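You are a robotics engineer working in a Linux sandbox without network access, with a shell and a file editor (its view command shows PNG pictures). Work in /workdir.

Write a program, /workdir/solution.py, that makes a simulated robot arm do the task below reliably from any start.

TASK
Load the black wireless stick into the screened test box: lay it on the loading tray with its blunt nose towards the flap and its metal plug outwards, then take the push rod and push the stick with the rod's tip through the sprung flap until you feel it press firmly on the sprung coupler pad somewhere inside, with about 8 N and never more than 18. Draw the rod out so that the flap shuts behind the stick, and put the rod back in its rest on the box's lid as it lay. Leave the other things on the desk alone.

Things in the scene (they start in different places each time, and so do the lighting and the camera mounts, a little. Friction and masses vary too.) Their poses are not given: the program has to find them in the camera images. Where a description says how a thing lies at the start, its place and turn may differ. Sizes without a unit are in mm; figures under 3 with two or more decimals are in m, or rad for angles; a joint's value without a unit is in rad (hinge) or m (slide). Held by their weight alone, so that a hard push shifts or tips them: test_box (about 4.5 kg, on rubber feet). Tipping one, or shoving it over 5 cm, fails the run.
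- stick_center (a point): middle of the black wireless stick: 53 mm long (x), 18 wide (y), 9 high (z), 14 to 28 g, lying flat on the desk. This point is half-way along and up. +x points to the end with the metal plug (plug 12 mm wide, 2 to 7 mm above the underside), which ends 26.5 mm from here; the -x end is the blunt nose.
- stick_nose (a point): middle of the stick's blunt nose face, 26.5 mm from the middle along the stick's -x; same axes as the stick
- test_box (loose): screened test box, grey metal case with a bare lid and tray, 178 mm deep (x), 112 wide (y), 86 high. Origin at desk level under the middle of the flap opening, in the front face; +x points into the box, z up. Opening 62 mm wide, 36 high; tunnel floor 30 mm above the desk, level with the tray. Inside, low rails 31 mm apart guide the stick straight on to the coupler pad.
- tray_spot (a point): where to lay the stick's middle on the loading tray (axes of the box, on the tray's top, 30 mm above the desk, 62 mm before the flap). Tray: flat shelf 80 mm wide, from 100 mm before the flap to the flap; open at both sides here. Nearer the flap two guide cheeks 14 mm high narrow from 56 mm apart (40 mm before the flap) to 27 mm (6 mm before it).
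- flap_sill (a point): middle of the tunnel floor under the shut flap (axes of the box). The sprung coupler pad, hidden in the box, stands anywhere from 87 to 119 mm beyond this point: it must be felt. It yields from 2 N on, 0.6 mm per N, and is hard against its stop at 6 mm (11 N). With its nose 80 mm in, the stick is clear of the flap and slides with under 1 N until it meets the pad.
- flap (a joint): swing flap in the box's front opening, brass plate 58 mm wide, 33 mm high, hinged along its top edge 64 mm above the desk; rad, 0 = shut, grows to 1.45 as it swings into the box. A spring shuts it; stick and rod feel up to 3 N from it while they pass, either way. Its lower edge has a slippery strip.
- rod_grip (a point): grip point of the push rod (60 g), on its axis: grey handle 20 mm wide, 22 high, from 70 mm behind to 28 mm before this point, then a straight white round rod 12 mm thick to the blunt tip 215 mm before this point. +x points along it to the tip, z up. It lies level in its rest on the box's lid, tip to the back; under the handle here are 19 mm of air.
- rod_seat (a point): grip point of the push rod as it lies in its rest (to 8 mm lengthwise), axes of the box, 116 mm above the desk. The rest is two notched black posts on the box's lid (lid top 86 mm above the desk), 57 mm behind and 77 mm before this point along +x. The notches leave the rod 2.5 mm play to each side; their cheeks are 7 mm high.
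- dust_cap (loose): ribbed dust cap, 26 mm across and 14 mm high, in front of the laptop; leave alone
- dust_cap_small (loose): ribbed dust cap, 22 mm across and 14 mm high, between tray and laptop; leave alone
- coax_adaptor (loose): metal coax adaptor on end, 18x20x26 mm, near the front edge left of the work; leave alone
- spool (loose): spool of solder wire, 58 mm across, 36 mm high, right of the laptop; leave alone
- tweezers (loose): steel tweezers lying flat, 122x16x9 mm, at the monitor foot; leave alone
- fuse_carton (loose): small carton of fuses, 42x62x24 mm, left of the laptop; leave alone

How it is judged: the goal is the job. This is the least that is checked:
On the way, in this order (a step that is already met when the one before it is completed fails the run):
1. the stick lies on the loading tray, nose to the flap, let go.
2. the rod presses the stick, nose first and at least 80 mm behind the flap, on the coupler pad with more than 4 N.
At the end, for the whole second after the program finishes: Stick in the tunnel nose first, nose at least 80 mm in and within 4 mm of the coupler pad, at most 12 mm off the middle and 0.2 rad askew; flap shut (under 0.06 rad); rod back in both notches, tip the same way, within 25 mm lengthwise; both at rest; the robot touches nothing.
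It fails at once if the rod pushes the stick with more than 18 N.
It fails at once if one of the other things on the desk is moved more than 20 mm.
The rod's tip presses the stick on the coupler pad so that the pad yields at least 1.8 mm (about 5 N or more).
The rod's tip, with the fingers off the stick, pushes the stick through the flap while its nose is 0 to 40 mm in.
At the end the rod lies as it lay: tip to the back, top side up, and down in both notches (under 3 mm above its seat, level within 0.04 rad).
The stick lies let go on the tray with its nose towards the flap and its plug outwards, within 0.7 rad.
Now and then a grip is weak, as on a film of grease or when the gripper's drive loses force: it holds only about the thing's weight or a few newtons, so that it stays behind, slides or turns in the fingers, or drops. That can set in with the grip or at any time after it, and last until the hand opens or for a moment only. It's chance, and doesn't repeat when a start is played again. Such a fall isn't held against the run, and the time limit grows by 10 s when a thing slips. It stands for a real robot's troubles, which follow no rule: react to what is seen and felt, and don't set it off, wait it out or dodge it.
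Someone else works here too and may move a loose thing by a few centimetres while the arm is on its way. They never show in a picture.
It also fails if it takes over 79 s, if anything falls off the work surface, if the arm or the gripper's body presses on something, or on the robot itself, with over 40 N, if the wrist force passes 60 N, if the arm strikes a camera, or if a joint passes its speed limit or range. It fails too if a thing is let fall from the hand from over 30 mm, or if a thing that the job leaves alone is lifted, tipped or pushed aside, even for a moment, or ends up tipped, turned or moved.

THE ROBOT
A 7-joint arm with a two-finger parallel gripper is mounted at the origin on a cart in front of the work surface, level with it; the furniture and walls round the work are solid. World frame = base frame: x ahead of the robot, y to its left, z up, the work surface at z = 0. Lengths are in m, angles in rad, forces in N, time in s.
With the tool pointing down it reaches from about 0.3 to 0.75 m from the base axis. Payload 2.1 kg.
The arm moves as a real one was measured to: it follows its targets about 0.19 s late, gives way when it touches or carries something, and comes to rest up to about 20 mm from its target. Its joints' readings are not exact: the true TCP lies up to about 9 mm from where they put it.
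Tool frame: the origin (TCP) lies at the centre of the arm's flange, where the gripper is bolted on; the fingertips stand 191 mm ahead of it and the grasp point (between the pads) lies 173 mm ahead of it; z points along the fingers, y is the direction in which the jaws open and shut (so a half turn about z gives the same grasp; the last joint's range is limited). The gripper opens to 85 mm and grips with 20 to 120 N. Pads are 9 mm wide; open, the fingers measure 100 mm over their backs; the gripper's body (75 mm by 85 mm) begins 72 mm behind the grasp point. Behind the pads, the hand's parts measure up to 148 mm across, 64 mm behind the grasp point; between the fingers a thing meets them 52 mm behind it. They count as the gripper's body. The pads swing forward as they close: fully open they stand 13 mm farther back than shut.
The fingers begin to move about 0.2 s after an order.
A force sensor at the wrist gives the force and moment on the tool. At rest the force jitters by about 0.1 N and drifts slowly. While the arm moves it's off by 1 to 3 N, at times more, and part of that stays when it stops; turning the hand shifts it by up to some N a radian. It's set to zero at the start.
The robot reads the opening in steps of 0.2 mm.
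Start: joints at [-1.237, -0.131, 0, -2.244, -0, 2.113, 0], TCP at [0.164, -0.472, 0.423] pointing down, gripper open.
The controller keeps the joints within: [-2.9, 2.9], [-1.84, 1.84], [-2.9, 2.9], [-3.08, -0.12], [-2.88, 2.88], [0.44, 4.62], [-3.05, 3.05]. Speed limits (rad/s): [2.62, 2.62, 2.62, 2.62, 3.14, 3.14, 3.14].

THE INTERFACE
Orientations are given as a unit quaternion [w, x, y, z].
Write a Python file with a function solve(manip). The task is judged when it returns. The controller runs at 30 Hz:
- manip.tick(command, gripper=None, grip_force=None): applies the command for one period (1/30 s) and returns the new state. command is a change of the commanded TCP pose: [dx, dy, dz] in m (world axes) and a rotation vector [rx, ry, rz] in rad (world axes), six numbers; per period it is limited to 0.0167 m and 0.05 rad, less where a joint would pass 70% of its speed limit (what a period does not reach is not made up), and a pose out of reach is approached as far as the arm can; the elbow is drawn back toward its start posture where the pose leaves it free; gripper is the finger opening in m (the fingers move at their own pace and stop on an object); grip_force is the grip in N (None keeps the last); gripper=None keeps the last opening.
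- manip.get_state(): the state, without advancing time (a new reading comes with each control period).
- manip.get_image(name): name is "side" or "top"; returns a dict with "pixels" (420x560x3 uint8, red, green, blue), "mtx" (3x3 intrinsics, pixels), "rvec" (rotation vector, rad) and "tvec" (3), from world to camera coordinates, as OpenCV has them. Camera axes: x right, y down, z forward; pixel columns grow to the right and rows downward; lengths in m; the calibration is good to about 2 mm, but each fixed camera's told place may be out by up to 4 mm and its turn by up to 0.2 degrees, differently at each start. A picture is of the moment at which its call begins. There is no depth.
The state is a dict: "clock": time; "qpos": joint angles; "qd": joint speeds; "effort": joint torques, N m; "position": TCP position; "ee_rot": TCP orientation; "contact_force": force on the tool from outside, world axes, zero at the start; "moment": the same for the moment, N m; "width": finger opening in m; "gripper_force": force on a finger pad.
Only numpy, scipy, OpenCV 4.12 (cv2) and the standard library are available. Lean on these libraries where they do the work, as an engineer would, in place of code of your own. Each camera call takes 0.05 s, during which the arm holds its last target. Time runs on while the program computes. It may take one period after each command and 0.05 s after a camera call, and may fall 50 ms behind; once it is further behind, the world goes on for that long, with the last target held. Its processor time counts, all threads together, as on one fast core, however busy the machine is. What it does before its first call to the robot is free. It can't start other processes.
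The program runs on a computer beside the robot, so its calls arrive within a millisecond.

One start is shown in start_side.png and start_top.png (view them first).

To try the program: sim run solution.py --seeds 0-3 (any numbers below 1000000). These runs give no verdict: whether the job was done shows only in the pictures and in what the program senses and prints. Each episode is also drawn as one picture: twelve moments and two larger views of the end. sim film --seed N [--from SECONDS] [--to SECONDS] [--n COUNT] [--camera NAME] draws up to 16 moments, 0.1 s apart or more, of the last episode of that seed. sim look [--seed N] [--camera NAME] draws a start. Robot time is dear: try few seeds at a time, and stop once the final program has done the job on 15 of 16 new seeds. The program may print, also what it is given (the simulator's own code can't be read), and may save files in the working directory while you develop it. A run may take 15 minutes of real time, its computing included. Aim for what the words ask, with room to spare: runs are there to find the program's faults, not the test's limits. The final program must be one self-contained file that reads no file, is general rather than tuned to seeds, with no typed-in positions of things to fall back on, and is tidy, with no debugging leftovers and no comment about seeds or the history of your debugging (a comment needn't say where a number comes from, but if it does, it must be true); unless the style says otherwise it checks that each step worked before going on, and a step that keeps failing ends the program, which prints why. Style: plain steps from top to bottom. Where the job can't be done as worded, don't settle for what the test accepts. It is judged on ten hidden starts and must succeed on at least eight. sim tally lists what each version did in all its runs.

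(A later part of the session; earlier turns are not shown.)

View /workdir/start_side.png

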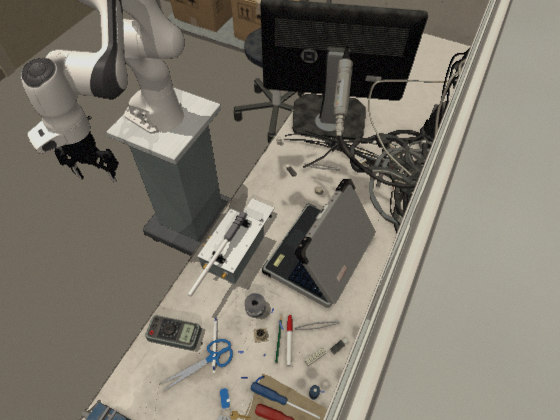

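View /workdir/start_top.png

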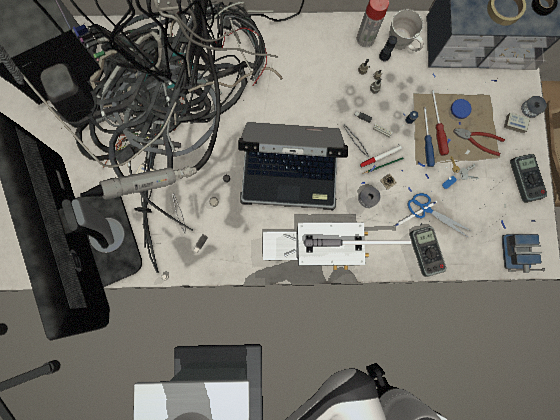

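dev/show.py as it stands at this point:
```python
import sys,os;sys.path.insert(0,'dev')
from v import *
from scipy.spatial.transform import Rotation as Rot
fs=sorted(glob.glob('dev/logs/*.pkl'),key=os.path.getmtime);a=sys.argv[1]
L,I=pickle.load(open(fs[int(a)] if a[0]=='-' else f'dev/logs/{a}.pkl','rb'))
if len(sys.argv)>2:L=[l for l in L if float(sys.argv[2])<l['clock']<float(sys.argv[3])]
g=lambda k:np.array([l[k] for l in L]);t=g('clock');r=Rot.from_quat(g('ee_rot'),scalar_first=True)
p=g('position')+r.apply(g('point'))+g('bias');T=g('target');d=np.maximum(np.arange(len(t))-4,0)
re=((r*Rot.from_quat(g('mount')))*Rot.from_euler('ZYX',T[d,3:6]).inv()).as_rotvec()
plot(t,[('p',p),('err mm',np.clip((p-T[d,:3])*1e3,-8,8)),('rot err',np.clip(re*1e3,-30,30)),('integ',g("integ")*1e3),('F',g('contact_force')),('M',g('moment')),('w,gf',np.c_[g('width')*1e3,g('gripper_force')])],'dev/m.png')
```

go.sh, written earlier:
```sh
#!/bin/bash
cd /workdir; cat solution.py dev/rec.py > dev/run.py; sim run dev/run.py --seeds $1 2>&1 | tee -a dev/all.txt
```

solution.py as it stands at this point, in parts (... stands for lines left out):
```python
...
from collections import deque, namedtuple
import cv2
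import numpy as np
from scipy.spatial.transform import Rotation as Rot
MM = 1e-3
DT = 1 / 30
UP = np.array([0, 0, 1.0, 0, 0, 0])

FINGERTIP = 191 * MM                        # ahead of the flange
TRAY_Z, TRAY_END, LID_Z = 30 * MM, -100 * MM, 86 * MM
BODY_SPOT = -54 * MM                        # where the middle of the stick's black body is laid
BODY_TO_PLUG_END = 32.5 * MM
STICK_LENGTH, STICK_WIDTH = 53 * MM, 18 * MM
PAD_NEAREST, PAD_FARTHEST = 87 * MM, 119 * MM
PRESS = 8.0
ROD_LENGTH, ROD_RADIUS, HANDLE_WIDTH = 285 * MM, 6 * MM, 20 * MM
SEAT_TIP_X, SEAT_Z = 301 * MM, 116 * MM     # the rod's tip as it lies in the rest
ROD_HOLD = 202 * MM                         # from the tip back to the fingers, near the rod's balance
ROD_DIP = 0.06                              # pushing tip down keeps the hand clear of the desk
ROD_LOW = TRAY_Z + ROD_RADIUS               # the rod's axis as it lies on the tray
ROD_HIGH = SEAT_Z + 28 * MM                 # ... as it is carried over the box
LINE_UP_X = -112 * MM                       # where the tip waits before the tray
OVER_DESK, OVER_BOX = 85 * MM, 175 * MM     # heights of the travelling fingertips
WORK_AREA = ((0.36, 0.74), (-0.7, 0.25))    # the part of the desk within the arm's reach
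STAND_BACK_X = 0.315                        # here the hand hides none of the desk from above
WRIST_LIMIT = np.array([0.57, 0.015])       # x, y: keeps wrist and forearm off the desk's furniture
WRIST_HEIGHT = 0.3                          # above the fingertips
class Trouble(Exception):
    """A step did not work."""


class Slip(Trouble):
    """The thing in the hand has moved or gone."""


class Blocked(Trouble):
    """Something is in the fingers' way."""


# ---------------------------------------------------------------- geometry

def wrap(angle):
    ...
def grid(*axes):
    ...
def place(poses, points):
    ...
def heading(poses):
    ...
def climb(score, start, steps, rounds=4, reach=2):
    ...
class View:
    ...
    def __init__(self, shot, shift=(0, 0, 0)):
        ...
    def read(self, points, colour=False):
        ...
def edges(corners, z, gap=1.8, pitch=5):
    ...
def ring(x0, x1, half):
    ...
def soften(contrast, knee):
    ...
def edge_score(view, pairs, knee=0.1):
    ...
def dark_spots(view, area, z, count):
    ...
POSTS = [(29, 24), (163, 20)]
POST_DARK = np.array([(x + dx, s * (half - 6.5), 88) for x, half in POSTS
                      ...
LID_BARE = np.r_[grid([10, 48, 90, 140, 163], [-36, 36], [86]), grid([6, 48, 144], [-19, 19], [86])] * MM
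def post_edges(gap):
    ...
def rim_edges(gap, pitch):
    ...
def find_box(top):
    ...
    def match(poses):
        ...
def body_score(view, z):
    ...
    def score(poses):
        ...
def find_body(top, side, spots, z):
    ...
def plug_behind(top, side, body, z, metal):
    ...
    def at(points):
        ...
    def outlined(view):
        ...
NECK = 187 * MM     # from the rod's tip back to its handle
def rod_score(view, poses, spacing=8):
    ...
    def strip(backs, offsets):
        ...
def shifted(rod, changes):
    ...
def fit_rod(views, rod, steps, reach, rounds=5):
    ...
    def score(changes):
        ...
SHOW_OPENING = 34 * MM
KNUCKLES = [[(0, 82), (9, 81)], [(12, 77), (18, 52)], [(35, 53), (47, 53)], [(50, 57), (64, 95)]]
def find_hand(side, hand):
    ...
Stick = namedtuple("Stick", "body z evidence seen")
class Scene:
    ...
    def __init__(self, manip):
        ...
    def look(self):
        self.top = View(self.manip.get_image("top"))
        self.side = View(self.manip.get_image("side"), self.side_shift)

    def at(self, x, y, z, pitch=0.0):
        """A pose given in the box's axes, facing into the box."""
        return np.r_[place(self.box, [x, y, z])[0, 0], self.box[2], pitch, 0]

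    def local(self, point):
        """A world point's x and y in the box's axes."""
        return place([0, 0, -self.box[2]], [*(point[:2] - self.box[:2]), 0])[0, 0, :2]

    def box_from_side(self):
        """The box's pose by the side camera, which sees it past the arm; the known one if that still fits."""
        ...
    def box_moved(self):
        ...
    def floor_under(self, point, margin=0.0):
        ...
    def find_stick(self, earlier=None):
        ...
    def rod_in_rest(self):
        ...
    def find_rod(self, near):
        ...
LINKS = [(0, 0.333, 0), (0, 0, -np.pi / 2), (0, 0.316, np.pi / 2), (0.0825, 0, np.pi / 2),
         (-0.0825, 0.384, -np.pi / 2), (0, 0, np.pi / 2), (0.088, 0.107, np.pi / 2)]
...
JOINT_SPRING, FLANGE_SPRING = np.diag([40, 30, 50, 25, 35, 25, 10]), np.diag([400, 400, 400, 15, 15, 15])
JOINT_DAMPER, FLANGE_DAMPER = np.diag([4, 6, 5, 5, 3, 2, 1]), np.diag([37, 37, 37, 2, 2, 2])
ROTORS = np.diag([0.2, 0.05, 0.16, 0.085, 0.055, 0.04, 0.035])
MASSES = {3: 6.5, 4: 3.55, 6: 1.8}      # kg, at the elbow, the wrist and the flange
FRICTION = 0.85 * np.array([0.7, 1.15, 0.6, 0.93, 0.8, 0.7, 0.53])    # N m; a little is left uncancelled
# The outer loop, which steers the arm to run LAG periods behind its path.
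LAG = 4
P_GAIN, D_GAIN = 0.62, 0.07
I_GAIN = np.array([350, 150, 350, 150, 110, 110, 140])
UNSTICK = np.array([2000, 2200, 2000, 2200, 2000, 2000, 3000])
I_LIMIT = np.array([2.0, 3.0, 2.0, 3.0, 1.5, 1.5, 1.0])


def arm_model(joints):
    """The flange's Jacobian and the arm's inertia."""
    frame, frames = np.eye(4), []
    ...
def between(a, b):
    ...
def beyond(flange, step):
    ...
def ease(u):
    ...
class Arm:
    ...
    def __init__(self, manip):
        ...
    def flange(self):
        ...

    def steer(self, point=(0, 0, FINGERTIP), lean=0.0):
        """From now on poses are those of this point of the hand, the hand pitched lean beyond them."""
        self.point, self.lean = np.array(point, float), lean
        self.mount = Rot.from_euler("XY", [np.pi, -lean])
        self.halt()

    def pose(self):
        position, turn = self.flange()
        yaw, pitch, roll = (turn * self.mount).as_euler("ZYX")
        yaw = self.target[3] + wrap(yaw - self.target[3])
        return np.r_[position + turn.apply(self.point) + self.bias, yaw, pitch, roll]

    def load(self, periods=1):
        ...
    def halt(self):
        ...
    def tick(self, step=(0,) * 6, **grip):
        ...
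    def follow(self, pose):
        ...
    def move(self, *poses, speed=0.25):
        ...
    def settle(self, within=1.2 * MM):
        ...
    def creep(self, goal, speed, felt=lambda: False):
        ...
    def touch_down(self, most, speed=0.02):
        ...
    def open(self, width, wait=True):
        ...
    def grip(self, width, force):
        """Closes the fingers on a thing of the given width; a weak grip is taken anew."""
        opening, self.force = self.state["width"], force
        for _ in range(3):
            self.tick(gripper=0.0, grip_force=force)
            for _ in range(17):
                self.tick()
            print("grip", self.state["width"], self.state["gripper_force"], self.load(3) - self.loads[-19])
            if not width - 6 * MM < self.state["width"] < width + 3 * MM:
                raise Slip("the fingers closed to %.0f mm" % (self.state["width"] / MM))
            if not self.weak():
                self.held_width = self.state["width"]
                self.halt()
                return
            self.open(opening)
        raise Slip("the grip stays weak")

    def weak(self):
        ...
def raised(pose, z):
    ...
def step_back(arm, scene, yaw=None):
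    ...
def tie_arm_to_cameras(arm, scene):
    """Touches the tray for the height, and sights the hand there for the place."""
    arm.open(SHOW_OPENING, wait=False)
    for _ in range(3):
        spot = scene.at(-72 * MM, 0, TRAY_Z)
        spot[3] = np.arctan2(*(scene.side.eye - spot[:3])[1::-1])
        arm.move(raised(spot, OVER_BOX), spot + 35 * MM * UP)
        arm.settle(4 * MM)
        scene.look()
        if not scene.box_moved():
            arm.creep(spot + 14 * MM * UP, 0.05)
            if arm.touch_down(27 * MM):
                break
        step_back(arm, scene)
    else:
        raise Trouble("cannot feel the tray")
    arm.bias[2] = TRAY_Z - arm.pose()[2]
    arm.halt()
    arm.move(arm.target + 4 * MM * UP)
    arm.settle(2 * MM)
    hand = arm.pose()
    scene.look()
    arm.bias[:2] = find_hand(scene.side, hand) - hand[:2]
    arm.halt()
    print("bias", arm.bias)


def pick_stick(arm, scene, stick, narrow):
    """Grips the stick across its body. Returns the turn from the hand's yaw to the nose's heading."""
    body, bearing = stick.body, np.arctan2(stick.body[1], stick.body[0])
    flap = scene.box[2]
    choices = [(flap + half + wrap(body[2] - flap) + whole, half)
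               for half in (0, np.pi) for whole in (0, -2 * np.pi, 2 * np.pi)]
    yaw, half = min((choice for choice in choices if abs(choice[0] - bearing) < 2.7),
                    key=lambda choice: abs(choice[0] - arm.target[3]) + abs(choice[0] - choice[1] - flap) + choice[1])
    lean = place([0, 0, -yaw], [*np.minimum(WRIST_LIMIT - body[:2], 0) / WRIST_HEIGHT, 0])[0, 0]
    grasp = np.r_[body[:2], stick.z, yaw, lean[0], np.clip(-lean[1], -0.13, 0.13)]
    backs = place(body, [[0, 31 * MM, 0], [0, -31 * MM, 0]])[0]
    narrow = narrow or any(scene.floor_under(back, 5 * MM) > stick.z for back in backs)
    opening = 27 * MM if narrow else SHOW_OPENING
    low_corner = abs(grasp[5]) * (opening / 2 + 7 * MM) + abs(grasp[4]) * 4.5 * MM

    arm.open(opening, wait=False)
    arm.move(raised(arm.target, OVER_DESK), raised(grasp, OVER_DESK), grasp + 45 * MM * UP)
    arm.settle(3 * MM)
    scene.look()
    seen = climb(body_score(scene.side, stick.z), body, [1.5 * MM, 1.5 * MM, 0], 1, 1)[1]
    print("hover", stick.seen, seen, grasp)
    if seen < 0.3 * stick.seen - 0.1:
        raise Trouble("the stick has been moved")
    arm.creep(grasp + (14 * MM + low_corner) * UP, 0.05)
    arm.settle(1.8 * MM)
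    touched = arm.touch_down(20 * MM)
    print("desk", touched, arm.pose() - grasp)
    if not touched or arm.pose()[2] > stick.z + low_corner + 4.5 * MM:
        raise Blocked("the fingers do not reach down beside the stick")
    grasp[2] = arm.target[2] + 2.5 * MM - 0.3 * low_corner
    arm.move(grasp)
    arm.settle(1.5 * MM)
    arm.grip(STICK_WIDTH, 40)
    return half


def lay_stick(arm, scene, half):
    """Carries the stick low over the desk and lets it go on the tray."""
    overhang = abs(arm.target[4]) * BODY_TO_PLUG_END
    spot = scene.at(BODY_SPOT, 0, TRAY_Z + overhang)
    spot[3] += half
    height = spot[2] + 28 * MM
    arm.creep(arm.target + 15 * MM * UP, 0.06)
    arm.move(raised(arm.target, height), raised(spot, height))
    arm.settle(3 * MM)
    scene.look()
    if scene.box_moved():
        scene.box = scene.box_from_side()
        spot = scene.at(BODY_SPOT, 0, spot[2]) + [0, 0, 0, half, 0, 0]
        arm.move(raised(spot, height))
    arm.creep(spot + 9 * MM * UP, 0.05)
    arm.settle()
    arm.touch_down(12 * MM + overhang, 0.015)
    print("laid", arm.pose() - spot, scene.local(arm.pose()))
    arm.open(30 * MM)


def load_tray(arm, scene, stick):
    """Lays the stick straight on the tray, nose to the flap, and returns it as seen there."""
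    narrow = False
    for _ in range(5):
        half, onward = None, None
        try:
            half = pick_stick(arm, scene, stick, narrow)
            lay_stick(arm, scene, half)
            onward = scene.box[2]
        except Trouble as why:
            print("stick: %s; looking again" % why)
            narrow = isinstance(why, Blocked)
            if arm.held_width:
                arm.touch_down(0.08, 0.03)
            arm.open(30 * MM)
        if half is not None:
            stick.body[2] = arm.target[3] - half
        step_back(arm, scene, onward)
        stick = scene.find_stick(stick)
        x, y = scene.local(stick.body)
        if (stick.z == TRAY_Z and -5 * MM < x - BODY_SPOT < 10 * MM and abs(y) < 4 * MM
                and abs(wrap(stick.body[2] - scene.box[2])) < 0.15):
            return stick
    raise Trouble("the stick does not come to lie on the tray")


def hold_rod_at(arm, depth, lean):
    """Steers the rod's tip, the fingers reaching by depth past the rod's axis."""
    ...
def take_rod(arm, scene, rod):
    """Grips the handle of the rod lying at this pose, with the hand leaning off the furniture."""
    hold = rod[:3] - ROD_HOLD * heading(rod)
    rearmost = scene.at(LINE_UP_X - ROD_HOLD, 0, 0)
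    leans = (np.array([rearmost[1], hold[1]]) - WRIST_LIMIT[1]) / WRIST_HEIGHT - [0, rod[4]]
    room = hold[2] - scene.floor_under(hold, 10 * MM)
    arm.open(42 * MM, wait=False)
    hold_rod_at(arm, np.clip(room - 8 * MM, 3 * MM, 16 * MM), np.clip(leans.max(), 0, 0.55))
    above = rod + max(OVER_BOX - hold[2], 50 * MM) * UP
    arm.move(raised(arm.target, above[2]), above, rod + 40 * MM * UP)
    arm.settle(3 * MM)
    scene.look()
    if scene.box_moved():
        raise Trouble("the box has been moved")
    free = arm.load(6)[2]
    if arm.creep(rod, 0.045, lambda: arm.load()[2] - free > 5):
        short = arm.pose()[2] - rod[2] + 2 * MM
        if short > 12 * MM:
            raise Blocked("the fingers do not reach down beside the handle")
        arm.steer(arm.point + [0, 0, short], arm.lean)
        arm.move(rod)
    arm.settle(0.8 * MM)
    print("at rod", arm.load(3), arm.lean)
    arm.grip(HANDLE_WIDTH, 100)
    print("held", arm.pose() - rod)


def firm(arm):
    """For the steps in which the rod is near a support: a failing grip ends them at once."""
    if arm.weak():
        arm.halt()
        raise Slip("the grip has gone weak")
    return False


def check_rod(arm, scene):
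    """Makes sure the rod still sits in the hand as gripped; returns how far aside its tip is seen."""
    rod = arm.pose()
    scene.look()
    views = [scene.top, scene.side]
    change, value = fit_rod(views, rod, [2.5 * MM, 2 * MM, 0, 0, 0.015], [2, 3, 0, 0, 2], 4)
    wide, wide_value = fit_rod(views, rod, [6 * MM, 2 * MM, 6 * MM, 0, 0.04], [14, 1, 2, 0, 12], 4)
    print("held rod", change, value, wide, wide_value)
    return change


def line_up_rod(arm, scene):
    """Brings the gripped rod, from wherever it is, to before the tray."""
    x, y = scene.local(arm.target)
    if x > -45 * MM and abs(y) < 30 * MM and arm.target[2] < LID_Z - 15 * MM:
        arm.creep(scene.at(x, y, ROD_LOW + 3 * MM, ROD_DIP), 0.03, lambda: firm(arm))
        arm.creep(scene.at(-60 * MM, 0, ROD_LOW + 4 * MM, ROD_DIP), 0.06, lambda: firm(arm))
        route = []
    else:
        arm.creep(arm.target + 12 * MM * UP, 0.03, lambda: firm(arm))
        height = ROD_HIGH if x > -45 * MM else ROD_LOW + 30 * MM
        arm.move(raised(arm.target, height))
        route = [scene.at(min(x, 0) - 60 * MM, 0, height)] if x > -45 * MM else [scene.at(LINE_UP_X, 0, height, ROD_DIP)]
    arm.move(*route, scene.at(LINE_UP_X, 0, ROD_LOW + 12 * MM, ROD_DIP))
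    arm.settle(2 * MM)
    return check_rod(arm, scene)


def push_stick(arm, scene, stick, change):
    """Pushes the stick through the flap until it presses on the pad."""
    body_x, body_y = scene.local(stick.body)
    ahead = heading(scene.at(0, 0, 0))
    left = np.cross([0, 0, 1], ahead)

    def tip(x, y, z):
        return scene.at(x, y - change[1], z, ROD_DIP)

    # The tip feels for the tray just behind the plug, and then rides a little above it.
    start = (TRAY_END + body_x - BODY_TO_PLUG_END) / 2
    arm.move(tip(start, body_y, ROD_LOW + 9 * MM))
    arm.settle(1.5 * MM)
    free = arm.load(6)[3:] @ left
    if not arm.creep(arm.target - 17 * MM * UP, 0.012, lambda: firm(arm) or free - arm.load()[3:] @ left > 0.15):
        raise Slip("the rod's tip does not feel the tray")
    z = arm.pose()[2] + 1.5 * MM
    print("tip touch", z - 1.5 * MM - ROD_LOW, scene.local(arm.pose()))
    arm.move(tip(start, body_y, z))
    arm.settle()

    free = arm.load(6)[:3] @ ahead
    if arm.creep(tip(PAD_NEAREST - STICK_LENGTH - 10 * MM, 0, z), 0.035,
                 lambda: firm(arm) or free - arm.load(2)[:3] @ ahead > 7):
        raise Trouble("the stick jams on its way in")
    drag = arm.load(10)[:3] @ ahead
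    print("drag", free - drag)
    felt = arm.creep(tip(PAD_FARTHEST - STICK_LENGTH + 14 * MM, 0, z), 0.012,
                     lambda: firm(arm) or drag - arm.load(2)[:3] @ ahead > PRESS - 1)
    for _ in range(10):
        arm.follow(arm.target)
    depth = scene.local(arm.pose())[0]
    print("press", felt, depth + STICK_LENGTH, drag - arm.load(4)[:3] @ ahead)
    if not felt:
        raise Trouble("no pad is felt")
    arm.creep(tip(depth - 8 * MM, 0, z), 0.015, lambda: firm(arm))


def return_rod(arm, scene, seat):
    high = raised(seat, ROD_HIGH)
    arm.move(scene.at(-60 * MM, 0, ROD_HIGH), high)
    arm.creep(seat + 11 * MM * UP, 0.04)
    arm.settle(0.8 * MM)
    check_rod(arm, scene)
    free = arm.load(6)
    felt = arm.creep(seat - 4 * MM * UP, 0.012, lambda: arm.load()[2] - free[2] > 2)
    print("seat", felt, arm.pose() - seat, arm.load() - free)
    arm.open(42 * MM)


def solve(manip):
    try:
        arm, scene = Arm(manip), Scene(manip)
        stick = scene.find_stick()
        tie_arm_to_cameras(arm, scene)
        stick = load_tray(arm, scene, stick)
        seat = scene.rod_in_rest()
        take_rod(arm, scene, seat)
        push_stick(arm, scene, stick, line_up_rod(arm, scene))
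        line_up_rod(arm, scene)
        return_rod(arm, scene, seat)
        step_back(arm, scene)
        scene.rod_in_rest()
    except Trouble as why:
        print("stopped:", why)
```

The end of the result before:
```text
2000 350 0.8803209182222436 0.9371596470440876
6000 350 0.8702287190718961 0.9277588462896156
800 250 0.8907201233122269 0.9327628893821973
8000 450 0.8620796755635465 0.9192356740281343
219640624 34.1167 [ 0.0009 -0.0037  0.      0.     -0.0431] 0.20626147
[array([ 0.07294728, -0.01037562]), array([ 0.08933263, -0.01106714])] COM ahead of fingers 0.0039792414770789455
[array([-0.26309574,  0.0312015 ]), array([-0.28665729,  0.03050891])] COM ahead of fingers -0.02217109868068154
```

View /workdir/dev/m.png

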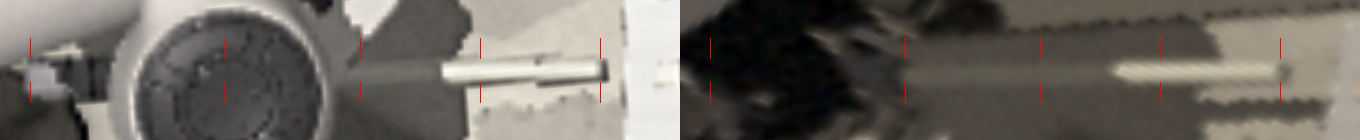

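```bash
cd /workdir; python3 - <<'E'
s=open('solution.py').read()
def rep(a,b):
    global s
    assert a in s,a
    s=s.replace(a,b)
def cut(a,b,new):
    global s
    i=s.index(a);j=s.index(b,i) if b else len(s)
    s=s[:i]+new+s[j:]
rep("ROD_HOLD = 202","ROD_HOLD = 210")
rep("UNSTICK = np.array([2000, 2200, 2000, 2200, 2000, 2000, 3000])","UNSTICK = 2200")
rep('''    print("laid", arm.pose() - spot, scene.local(arm.pose()))
    arm.open(30 * MM)
''','''    for _ in range(3):
        arm.follow(arm.target)
    laid = arm.pose()
    print("laid", laid - spot, scene.local(laid))
    arm.open(30 * MM)
    return laid
''')
rep("        half, onward = None, None\n","        half, laid = None, None\n")
rep("            lay_stick(arm, scene, half)\n            onward = scene.box[2]\n","            laid = lay_stick(arm, scene, half)\n")
rep("step_back(arm, scene, onward)","step_back(arm, scene, None if laid is None else scene.box[2])")
rep('''                and abs(wrap(stick.body[2] - scene.box[2])) < 0.15):
''','''                and abs(wrap(stick.body[2] - scene.box[2])) < 0.15):
            if laid is not None:
                # The fingers centred the stick, so it shows where the hand really was.
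                miss = np.clip(y - scene.local(laid)[1], -3 * MM, 3 * MM)
                print("residual", miss)
                arm.bias += 0.7 * miss * scene.left()
''')
rep("    def local(self, point):",'''    def ahead(self):
        return np.array([np.cos(self.box[2]), np.sin(self.box[2]), 0])

    def left(self):
        return np.cross([0, 0, 1], self.ahead())

    def local(self, point):''')
rep("    def pose(self):",'''    def restate(self, pose):
        """The held thing has shifted in the plane of the jaws, and is now at this pose."""
        position, turn = self.flange()
        point = turn.inv().apply(pose[:3] - self.bias - position) * [1, 0, 1]
        self.steer(point, self.lean + self.pose()[4] - pose[4])

    def pose(self):''')
cut("def check_rod(",None,'''def check_rod(arm, scene):
    """Looks at the rod in the hand and allows for any shift. Returns its tip's miss to the left."""
    rod = arm.pose()
    scene.look()
    views = [scene.top, scene.side]
    change, value = fit_rod(views, rod, [2.5 * MM, 2 * MM, 0, 0, 0.015], [2, 4, 0, 0, 3], 4)
    turned = shifted(rod, fit_rod(views, rod, [0, 2 * MM, 0, 0, 0.025], [0, 4, 0, 0, 22], 2)[0])[0]
    slide, slid_value = fit_rod(views, turned, [3 * MM, 1 * MM, 0, 0, 0.015], [28, 1, 0, 0, 1], 3)
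    print("held rod", change, value, turned[4] - rod[4], slide, slid_value, arm.load(5))
    if slid_value > 1.15 * value + 0.02:
        arm.restate(shifted(turned, slide)[0])
        raise Astray("the rod has shifted far in the fingers")
    if abs(change[0]) > 5 * MM or abs(change[4]) > 0.06:
        arm.restate(shifted(rod, change)[0])
    return change[1]


def lift_rod(arm, scene):
    """Frees the gripped rod: back out of the box if its tip is in there, otherwise up."""
    x, y = scene.local(arm.target)
    if -45 * MM < x < 0.1 and abs(y) < 30 * MM and arm.target[2] < LID_Z - 15 * MM:
        z = min(arm.target[2], ROD_LOW + 4 * MM)
        arm.creep(scene.at(x - 6 * MM, y, z, ROD_DIP), 0.02, lambda: firm(arm))
        arm.creep(scene.at(-55 * MM, y, z + 2 * MM, ROD_DIP), 0.06, lambda: firm(arm))
    else:
        arm.creep(arm.target + 12 * MM * UP, 0.03, lambda: firm(arm))
        arm.move(raised(arm.target, ROD_HIGH if x > -45 * MM else ROD_LOW + 25 * MM))


def line_up_rod(arm, scene):
    """Brings the rod before the tray and looks at it there. Returns its tip's miss to the left."""
    lift_rod(arm, scene)
    z = arm.target[2]
    arm.move(scene.at(-85 * MM, 0, z, 0 if z > LID_Z else ROD_DIP), scene.at(LINE_UP_X, 0, ROD_LOW + 12 * MM, ROD_DIP))
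    arm.settle(2 * MM)
    miss = check_rod(arm, scene)
    firm(arm)
    return miss


def push_stick(arm, scene, stick, miss):
    """Pushes the stick through the flap until it presses on the pad."""
    body_x, body_y = scene.local(stick.body)
    ahead, left = scene.ahead(), scene.left()

    def tip(x, y, z):
        return scene.at(x, y - miss, z, ROD_DIP)

    # The tip feels for the tray just behind the plug, and then rides a little above it.
    start = (TRAY_END + body_x - BODY_TO_PLUG_END) / 2
    arm.move(tip(start, body_y, ROD_LOW + 12 * MM))
    arm.settle(1.5 * MM)
    free = arm.load(6)[3:] @ left
    if not arm.creep(arm.target - 24 * MM * UP, 0.014, lambda: firm(arm) or free - arm.load()[3:] @ left > 0.15):
        raise Slip("the rod's tip does not feel the tray")
    high = arm.pose()[2] - ROD_LOW
    print("tip touch", high, scene.local(arm.pose()))
    if abs(high) > 4 * MM:
        arm.restate(shifted(arm.pose(), [0, 0, 0, 0, high / ROD_HOLD])[0])
    z = arm.pose()[2] + 1.5 * MM
    arm.move(tip(start, body_y, z))
    arm.settle()

    free = arm.load(6)[:3] @ ahead
    if arm.creep(tip(PAD_NEAREST - STICK_LENGTH - 10 * MM, 0, z), 0.035,
                 lambda: firm(arm) or free - arm.load(2)[:3] @ ahead > 7):
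        raise Jam("the stick jams on its way in")
    sliding = arm.load(10)[:3] @ ahead
    print("drag", free - sliding)
    if not arm.creep(tip(PAD_FARTHEST - STICK_LENGTH + 14 * MM, 0, z), 0.012,
                     lambda: firm(arm) or sliding - arm.load(2)[:3] @ ahead > PRESS - 1):
        raise Slip("no pad is felt")
    for _ in range(10):
        arm.follow(arm.target)
    force = sliding - arm.load(4)[:3] @ ahead
    print("press", scene.local(arm.pose())[0] + STICK_LENGTH, force)
    if force < 5:
        raise Slip("the press on the pad does not hold")


def seat_rod(arm, scene, seat):
    """Lowers the rod into the rest, trying a little to each side if it lands on the notches' cheeks."""
    for aside in np.array([0, 2.5, -2.5, 0]) * MM:
        arm.creep(seat + np.r_[aside * scene.left(), 0, 0, 0] + 11 * MM * UP, 0.04)
        arm.settle(0.8 * MM)
        free = arm.load(6)
        arm.creep(arm.target - 17 * MM * UP, 0.014, lambda: arm.load()[2] - free[2] > 2)
        print("seat", arm.pose() - seat, arm.load() - free)
        if arm.pose()[2] < seat[2] + 4.5 * MM:
            break


def return_rod(arm, scene, seat):
    """Carries the lifted rod over the box and lets it go in the rest."""
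    arm.move(raised(arm.target, ROD_HIGH), raised(seat, ROD_HIGH))
    arm.settle(2 * MM)
    try:
        check_rod(arm, scene)
    except Astray as why:
        print("rod: %s; allowing for it" % why)
    if scene.box_moved():
        x, _ = scene.local(seat)
        scene.box = scene.box_from_side()
        seat = scene.at(x, 0, SEAT_Z)
    arm.move(raised(seat, ROD_HIGH - 10 * MM))
    seat_rod(arm, scene, seat)
    arm.open(42 * MM)


def set_rod_down(arm, scene, seat):
    """Rests the rod where it is: in the rest, or with its shaft on the tray and its handle on the desk."""
    x, y = scene.local(arm.target)
    if x > -45 * MM and arm.target[2] > LID_Z:
        if np.linalg.norm((arm.target - seat)[:2]) > 5 * MM:
            arm.move(raised(arm.target, ROD_HIGH), raised(seat, ROD_HIGH))
        seat_rod(arm, scene, seat)
        return
    if x < -85 * MM:
        x, y = -70 * MM, 22 * MM
        arm.move(raised(arm.target, ROD_LOW + 14 * MM), scene.at(x, y, ROD_LOW + 14 * MM))
    # With its tip under the flap the rod stays level by itself.
    on_tray = x - TRAY_END
    pitch = 0 if x > 0 else -24 * MM / (ROD_LENGTH - on_tray)
    free = arm.load(6)[2]
    arm.creep(scene.at(x - 2 * MM, y, ROD_LOW + 1.5 * MM - on_tray * pitch, pitch), 0.03, lambda: arm.load()[2] - free > 4)


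def renew_grip(arm, scene, seat, in_place):
    """After a slip: sets the rod down and grips it again, in place or else wherever it is seen to lie."""
    arm.held_width = None
    width = arm.state["width"]
    if width > ROD_RADIUS:
        set_rod_down(arm, scene, seat)
    arm.open(32 * MM)
    if in_place and width > HANDLE_WIDTH - 6 * MM:
        arm.grip(HANDLE_WIDTH, ROD_GRIP)
        return
    last = arm.target
    step_back(arm, scene)
    rod = scene.rod_in_rest()
    take_rod(arm, scene, scene.find_rod(last) if rod is None else rod)


def use_rod(arm, scene, stick):
    """Takes the rod, pushes the stick home and puts the rod back, recovering from slips on the way."""
    seat = scene.rod_in_rest()
    if seat is None:
        raise Trouble("the rod is not in its rest")
    seat_x, pressed, trouble = scene.local(seat)[0], False, None
    for _ in range(6):
        try:
            if trouble is None:
                take_rod(arm, scene, seat)
            elif not isinstance(trouble, Jam):
                renew_grip(arm, scene, scene.at(seat_x, 0, SEAT_Z), type(trouble) is Slip)
            if not pressed:
                push_stick(arm, scene, stick, line_up_rod(arm, scene))
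                pressed = True
            if scene.local(arm.target)[0] < 0.1:
                line_up_rod(arm, scene)
            else:
                lift_rod(arm, scene)
            return_rod(arm, scene, scene.at(seat_x, 0, SEAT_Z))
            last = arm.target
            step_back(arm, scene)
            if scene.rod_in_rest() is not None:
                return
            print("rod: it does not lie in its rest; taking it again")
            seat, trouble = scene.find_rod(last), None
        except Trouble as why:
            print("rod: %s; trying again" % why)
            trouble = why
    raise Trouble("the work with the rod keeps failing")


def solve(manip):
    try:
        arm, scene = Arm(manip), Scene(manip)
        stick = scene.find_stick()
        tie_arm_to_cameras(arm, scene)
        stick = load_tray(arm, scene, stick)
        use_rod(arm, scene, stick)
        print("done")
    except Trouble as why:
        print("stopped:", why)
''')
rep("class Blocked(",'''class Astray(Slip):
    """The thing in the hand has moved too far to be gripped again in the same place."""


class Jam(Trouble):
    """The stick does not slide."""


class Blocked(''')
rep("arm.grip(HANDLE_WIDTH, 100)","arm.grip(HANDLE_WIDTH, ROD_GRIP)");rep("STICK_WIDTH, 40)","STICK_WIDTH, STICK_GRIP)")
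rep("PRESS = 8.0\n","PRESS, STICK_GRIP, ROD_GRIP = 8.0, 40.0, 100.0\n")
open('solution.py','w').write(s)
E
dev/go.sh 3-4; python3 dev/show.py -1 15 80
```

View /workdir/dev/m.png

```text
seed 3: stopped at 79.00 s: out of time (79.0 s, 0.05 s of it while the program computed)
  peaks (forces smoothed over 0.04 s; joint_speed as a share of its limit): {'wrist_N': 12.05, 'joint_speed': 0.46}; upsets: ['stick was moved 25 mm at 1.7 s']
  printed:
    0.0 box [ 0.4771 -0.2441 -1.5003] [-0.0038  0.0004  0.    ]
    0.0 stick [ 0.4634 -0.0031  0.8225] 0.0 0.52334 0.58514017 [-0.2414  0.0033] 2.322842653589796
    2.6 box check [-0.0004  0.      0.0037] 0.15457149 [0.154]
    4.6 hand 0.7193261 [-0.0038  0.0008  0.    ]
    4.6 bias [-0.0038  0.0008 -0.0035]
    7.5 hover 0.44285485 -0.18270105 [ 0.4634 -0.0031  0.      0.8225  0.     -0.    ]
    7.5 stick: the stick has been moved; looking again
    10.0 box [ 0.4771 -0.2442 -1.4998]
    10.0 stick [0.4504 0.0177 0.8375] 0.0 0.56015694 0.651086 [-0.2632 -0.0081] 2.337342653589796
    11.8 hover 0.44353393 0.48575506 [ 0.4504  0.0177  0.      0.8375 -0.0068  0.0061]
    13.9 desk True [-0.0003  0.0001 -0.0004 -0.0015  0.0007  0.0004]
    14.9 grip 0.015251 40.79465952724604 [-0.3072  0.1661 -0.3911  0.0093 -0.0027  0.0002]
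    18.8 box check [-0.0004  0.      0.    ] 0.17212251 [0.1716]
    20.4 laid [ 0.0005 -0.0001  0.0025 -0.      0.0001  0.0022] [-0.0539  0.0004]
    22.9 box [ 0.4771 -0.2441 -1.5008]
    22.9 stick [ 0.4732 -0.1948  1.615 ] 0.03 0.5088051 -0.10219917 [-0.0494 -0.0004] 3.1158426535897963
    22.9 residual -0.0007868249488566419
    22.9 in rest [ 0.0002  0.0005  0.     -0.0019  0.    ] 0.27155754 [0.0006 0.0003]
    24.8 box check [ 0.0011  0.     -0.0075] 0.10319636 [0.1003]
    27.4 at rod [ 0.3058 -0.2297  0.0972 -0.2993 -0.0425  0.0001] 0.20700403893371258
    28.0 grip 0.01661 98.91840482323005 [-0.0986 -0.2353 -0.9227 -0.0281  0.0057  0.0055]
    28.0 held [-0.001  -0.0002 -0.0004 -0.0008  0.0005 -0.001 ]
    31.4 held rod [-0.0009 -0.002   0.      0.     -0.0319] 0.2227832 -0.037500000000000006 [ 0.0015  0.0003  0.      0.     -0.0037] 0.22282234 [ 0.3652 -0.3923 -1.8702 -0.4092 -0.0667  0.0071]
    34.1 rod: the rod's tip does not feel the tray; trying again
    36.8 grip 0.01661 98.1797913282935 [-0.4047  0.0129  2.7141  0.1457  0.1494  0.0263]
    38.9 held rod [-0.0031 -0.001   0.      0.      0.0131] 0.23057584 0.0 [-0.003   0.0003  0.      0.      0.0075] 0.23057224 [-0.223   0.6318 -1.014  -0.3326 -0.0455  0.0014]
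    40.6 tip touch 0.0009397541403230805 [-0.0908  0.0011]
    45.0 drag 3.8368470499878544
    47.8 press 0.09508270200776119 1.9144541176693681
    47.8 rod: the press on the pad does not hold; trying again
    49.5 grip 0.016308 98.74244244972942 [-0.6496  0.3533  4.7745  0.4677  0.3036  0.1157]
    53.5 held rod [-0.0056 -0.0015  0.      0.     -0.0094] 0.20216636 -0.05 [-0.0053 -0.0003  0.      0.      0.0262] 0.19876592 [ 0.1892 -0.0136 -0.3463 -0.3132 -0.063  -0.0005]
    56.2 rod: the rod's tip does not feel the tray; trying again
    58.9 grip 0.01661 98.32535708959767 [-0.3238  0.763   1.7439  0.2325  0.06    0.0099]
    61.0 held rod [-0.0034  0.      0.      0.      0.0075] 0.20605817 -0.012499999999999997 [-0.003   0.0003  0.      0.      0.0112] 0.2053662 [ 0.2269  0.3238 -0.9131 -0.3601 -0.0576  0.0054]
    63.0 tip touch -0.002651542443696274 [-0.0914  0.0004]
    67.4 drag 4.010311309425235
    70.2 press 0.09580171422200165 1.5153451602043844
    70.2 rod: the press on the pad does not hold; trying again
    72.0 grip 0.016459 98.07801304077657 [-0.1923  1.5926  1.6365  0.5005  0.077   0.1015]
    75.8 held rod [-0.0044  0.      0.      0.     -0.0187] 0.19816323 -0.05 [-0.0045  0.      0.      0.      0.0262] 0.19678593 [ 0.0702  0.5645 -0.4587 -0.3431 -0.0564  0.0023]
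    78.8 rod: the rod's tip does not feel the tray; trying again
    /workdir/dev/logs/220410178.pkl
seed 4: stopped at 79.00 s: out of time (79.0 s, 0.47 s of it while the program computed)
  peaks (forces smoothed over 0.04 s; joint_speed as a share of its limit): {'wrist_N': 11.8, 'joint_speed': 0.45}
  printed:
    0.0 box [ 0.5211 -0.2957 -1.6181] [-0.0045  0.0051  0.    ]
    0.0 stick [ 0.5121 -0.0466  0.9325] 0.0 0.52548933 0.63953364 [-0.2483 -0.0208] 2.5505926535897956
    2.7 box check [-0.0004  0.0004  0.0112] 0.13490443 [0.1319]
    4.7 hand 0.5167062 [-0.008   0.0043  0.    ]
    4.7 bias [-0.008   0.0043 -0.0041]
    7.8 hover 0.4090752 0.36246598 [ 0.5121 -0.0466  0.      0.9325  0.     -0.    ]
    9.8 desk True [-0.0001  0.0001 -0.0004  0.0001  0.0001  0.0003]
    11.0 grip 0.0151 41.094334915056265 [ 0.0035  0.0537 -0.0129  0.0074 -0.0026 -0.0049]
    15.1 box check [-0.0007  0.0004  0.0112] 0.14826119 [0.1435]
    16.7 laid [ 0.0003 -0.0001  0.0028  0.0006 -0.0008  0.0021] [-0.0539  0.0003]
    19.4 box [ 0.5211 -0.2957 -1.6181]
    19.4 stick [ 0.5236 -0.2415  1.5275] 0.03 0.6037856 -0.30916718 [-0.0542 -0.0001] -3.137592653589791
    19.4 residual -0.00038000313246193103
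    19.4 in rest [ 0.0053 -0.0001  0.      0.      0.    ] 0.31035382 [-0.0001 -0.0001]
    21.3 box check [-0.0007 -0.0008  0.0112] 0.12741838 [0.1209]
    22.7 at rod [-0.3279  1.1385  0.2415 -0.0339 -0.0125 -0.0022] 0.03653714038254749
    23.3 grip 0.01661 99.17717421969428 [-0.1963  0.1009  1.2558  0.0251 -0.009  -0.0369]
    23.3 held [ 0.0001 -0.0002 -0.0003  0.0012 -0.0003 -0.    ]
    26.8 held rod [-0.0063 -0.0033  0.      0.     -0.0544] 0.23705278 -0.08750000000000001 [-0.006  -0.0003  0.      0.      0.0262] 0.23585607 [-0.1619  1.2568 -1.1571 -0.101  -0.0347 -0.0026]
    28.5 tip touch 0.0026864227934468646 [-0.0936  0.0032]
    32.6 drag 3.533437348208329
    36.6 press 0.11042852059232676 1.219459425893504
    36.6 rod: the press on the pad does not hold; trying again
    38.3 grip 0.01661 101.71856902172294 [-1.5164  1.0365  3.6183  0.4898  0.3714  0.0646]
    42.5 held rod [-0.0059 -0.0015  0.      0.     -0.0544] 0.23868647 -0.07500000000000001 [-0.006   0.0005  0.      0.      0.0262] 0.23894909 [-0.4213  2.0262 -0.5885 -0.1243 -0.0178 -0.0025]
    43.9 tip touch 0.007184782792658308 [-0.0932  0.0009]
    48.0 drag 3.4199969337569955
    52.1 press 0.11061816501752526 0.9839257333650098
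    52.1 rod: the press on the pad does not hold; trying again
    53.8 grip 0.016157 100.05074165892438 [-0.9971  1.1887  1.653   0.3965  0.2529  0.0385]
    58.0 held rod [-0.0072 -0.001   0.      0.     -0.0375] 0.24294792 -0.07500000000000001 [-0.0083 -0.0003  0.      0.      0.0262] 0.24461313 [ 0.0705  1.1345 -0.7777 -0.1582 -0.0181 -0.0036]
    59.4 tip touch 0.005708431746624366 [-0.0931  0.0007]
    63.5 drag 2.8162469276576934
    67.7 press 0.11132075772670752 0.8871396068387858
    67.7 rod: the press on the pad does not hold; trying again
    69.4 grip 0.013288000000000001 99.82988444622606 [-2.1792  1.3171  3.3159  0.4895  0.4407  0.0344]
    69.4 rod: the fingers closed to 13 mm; trying again
    72.4 box [ 0.5211 -0.2956 -1.6183]
    72.4 in rest [ 0.0131 -0.0018  0.     -0.0319  0.    ] 0.032466777 [ 0.0004 -0.0038]
    72.4 found rod 0.18650758 [-0.0049  0.0013] 0.0406429400509593 -0.0022039455950650932 0.03138005899753966
    74.9 box check [-0.0008  0.0004  0.0112] 0.16026378 [0.1545]
    76.3 at rod [-0.2214  0.9002  0.3115 -0.0729 -0.0195 -0.0076] 0.036686263242579856
    76.9 grip 0.014949 101.12376361736096 [-0.8835  0.2805  3.8088  0.0886  0.2044  0.0508]
    76.9 held [ 0.0007  0.0003 -0.0002  0.0024 -0.0003  0.0008]
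    /workdir/dev/logs/220412405.pkl
seed 3 drawn, picture: /workdir/pics/film_14_3.png
seed 4 drawn, picture: /workdir/pics/film_14_4.png
2 run
```

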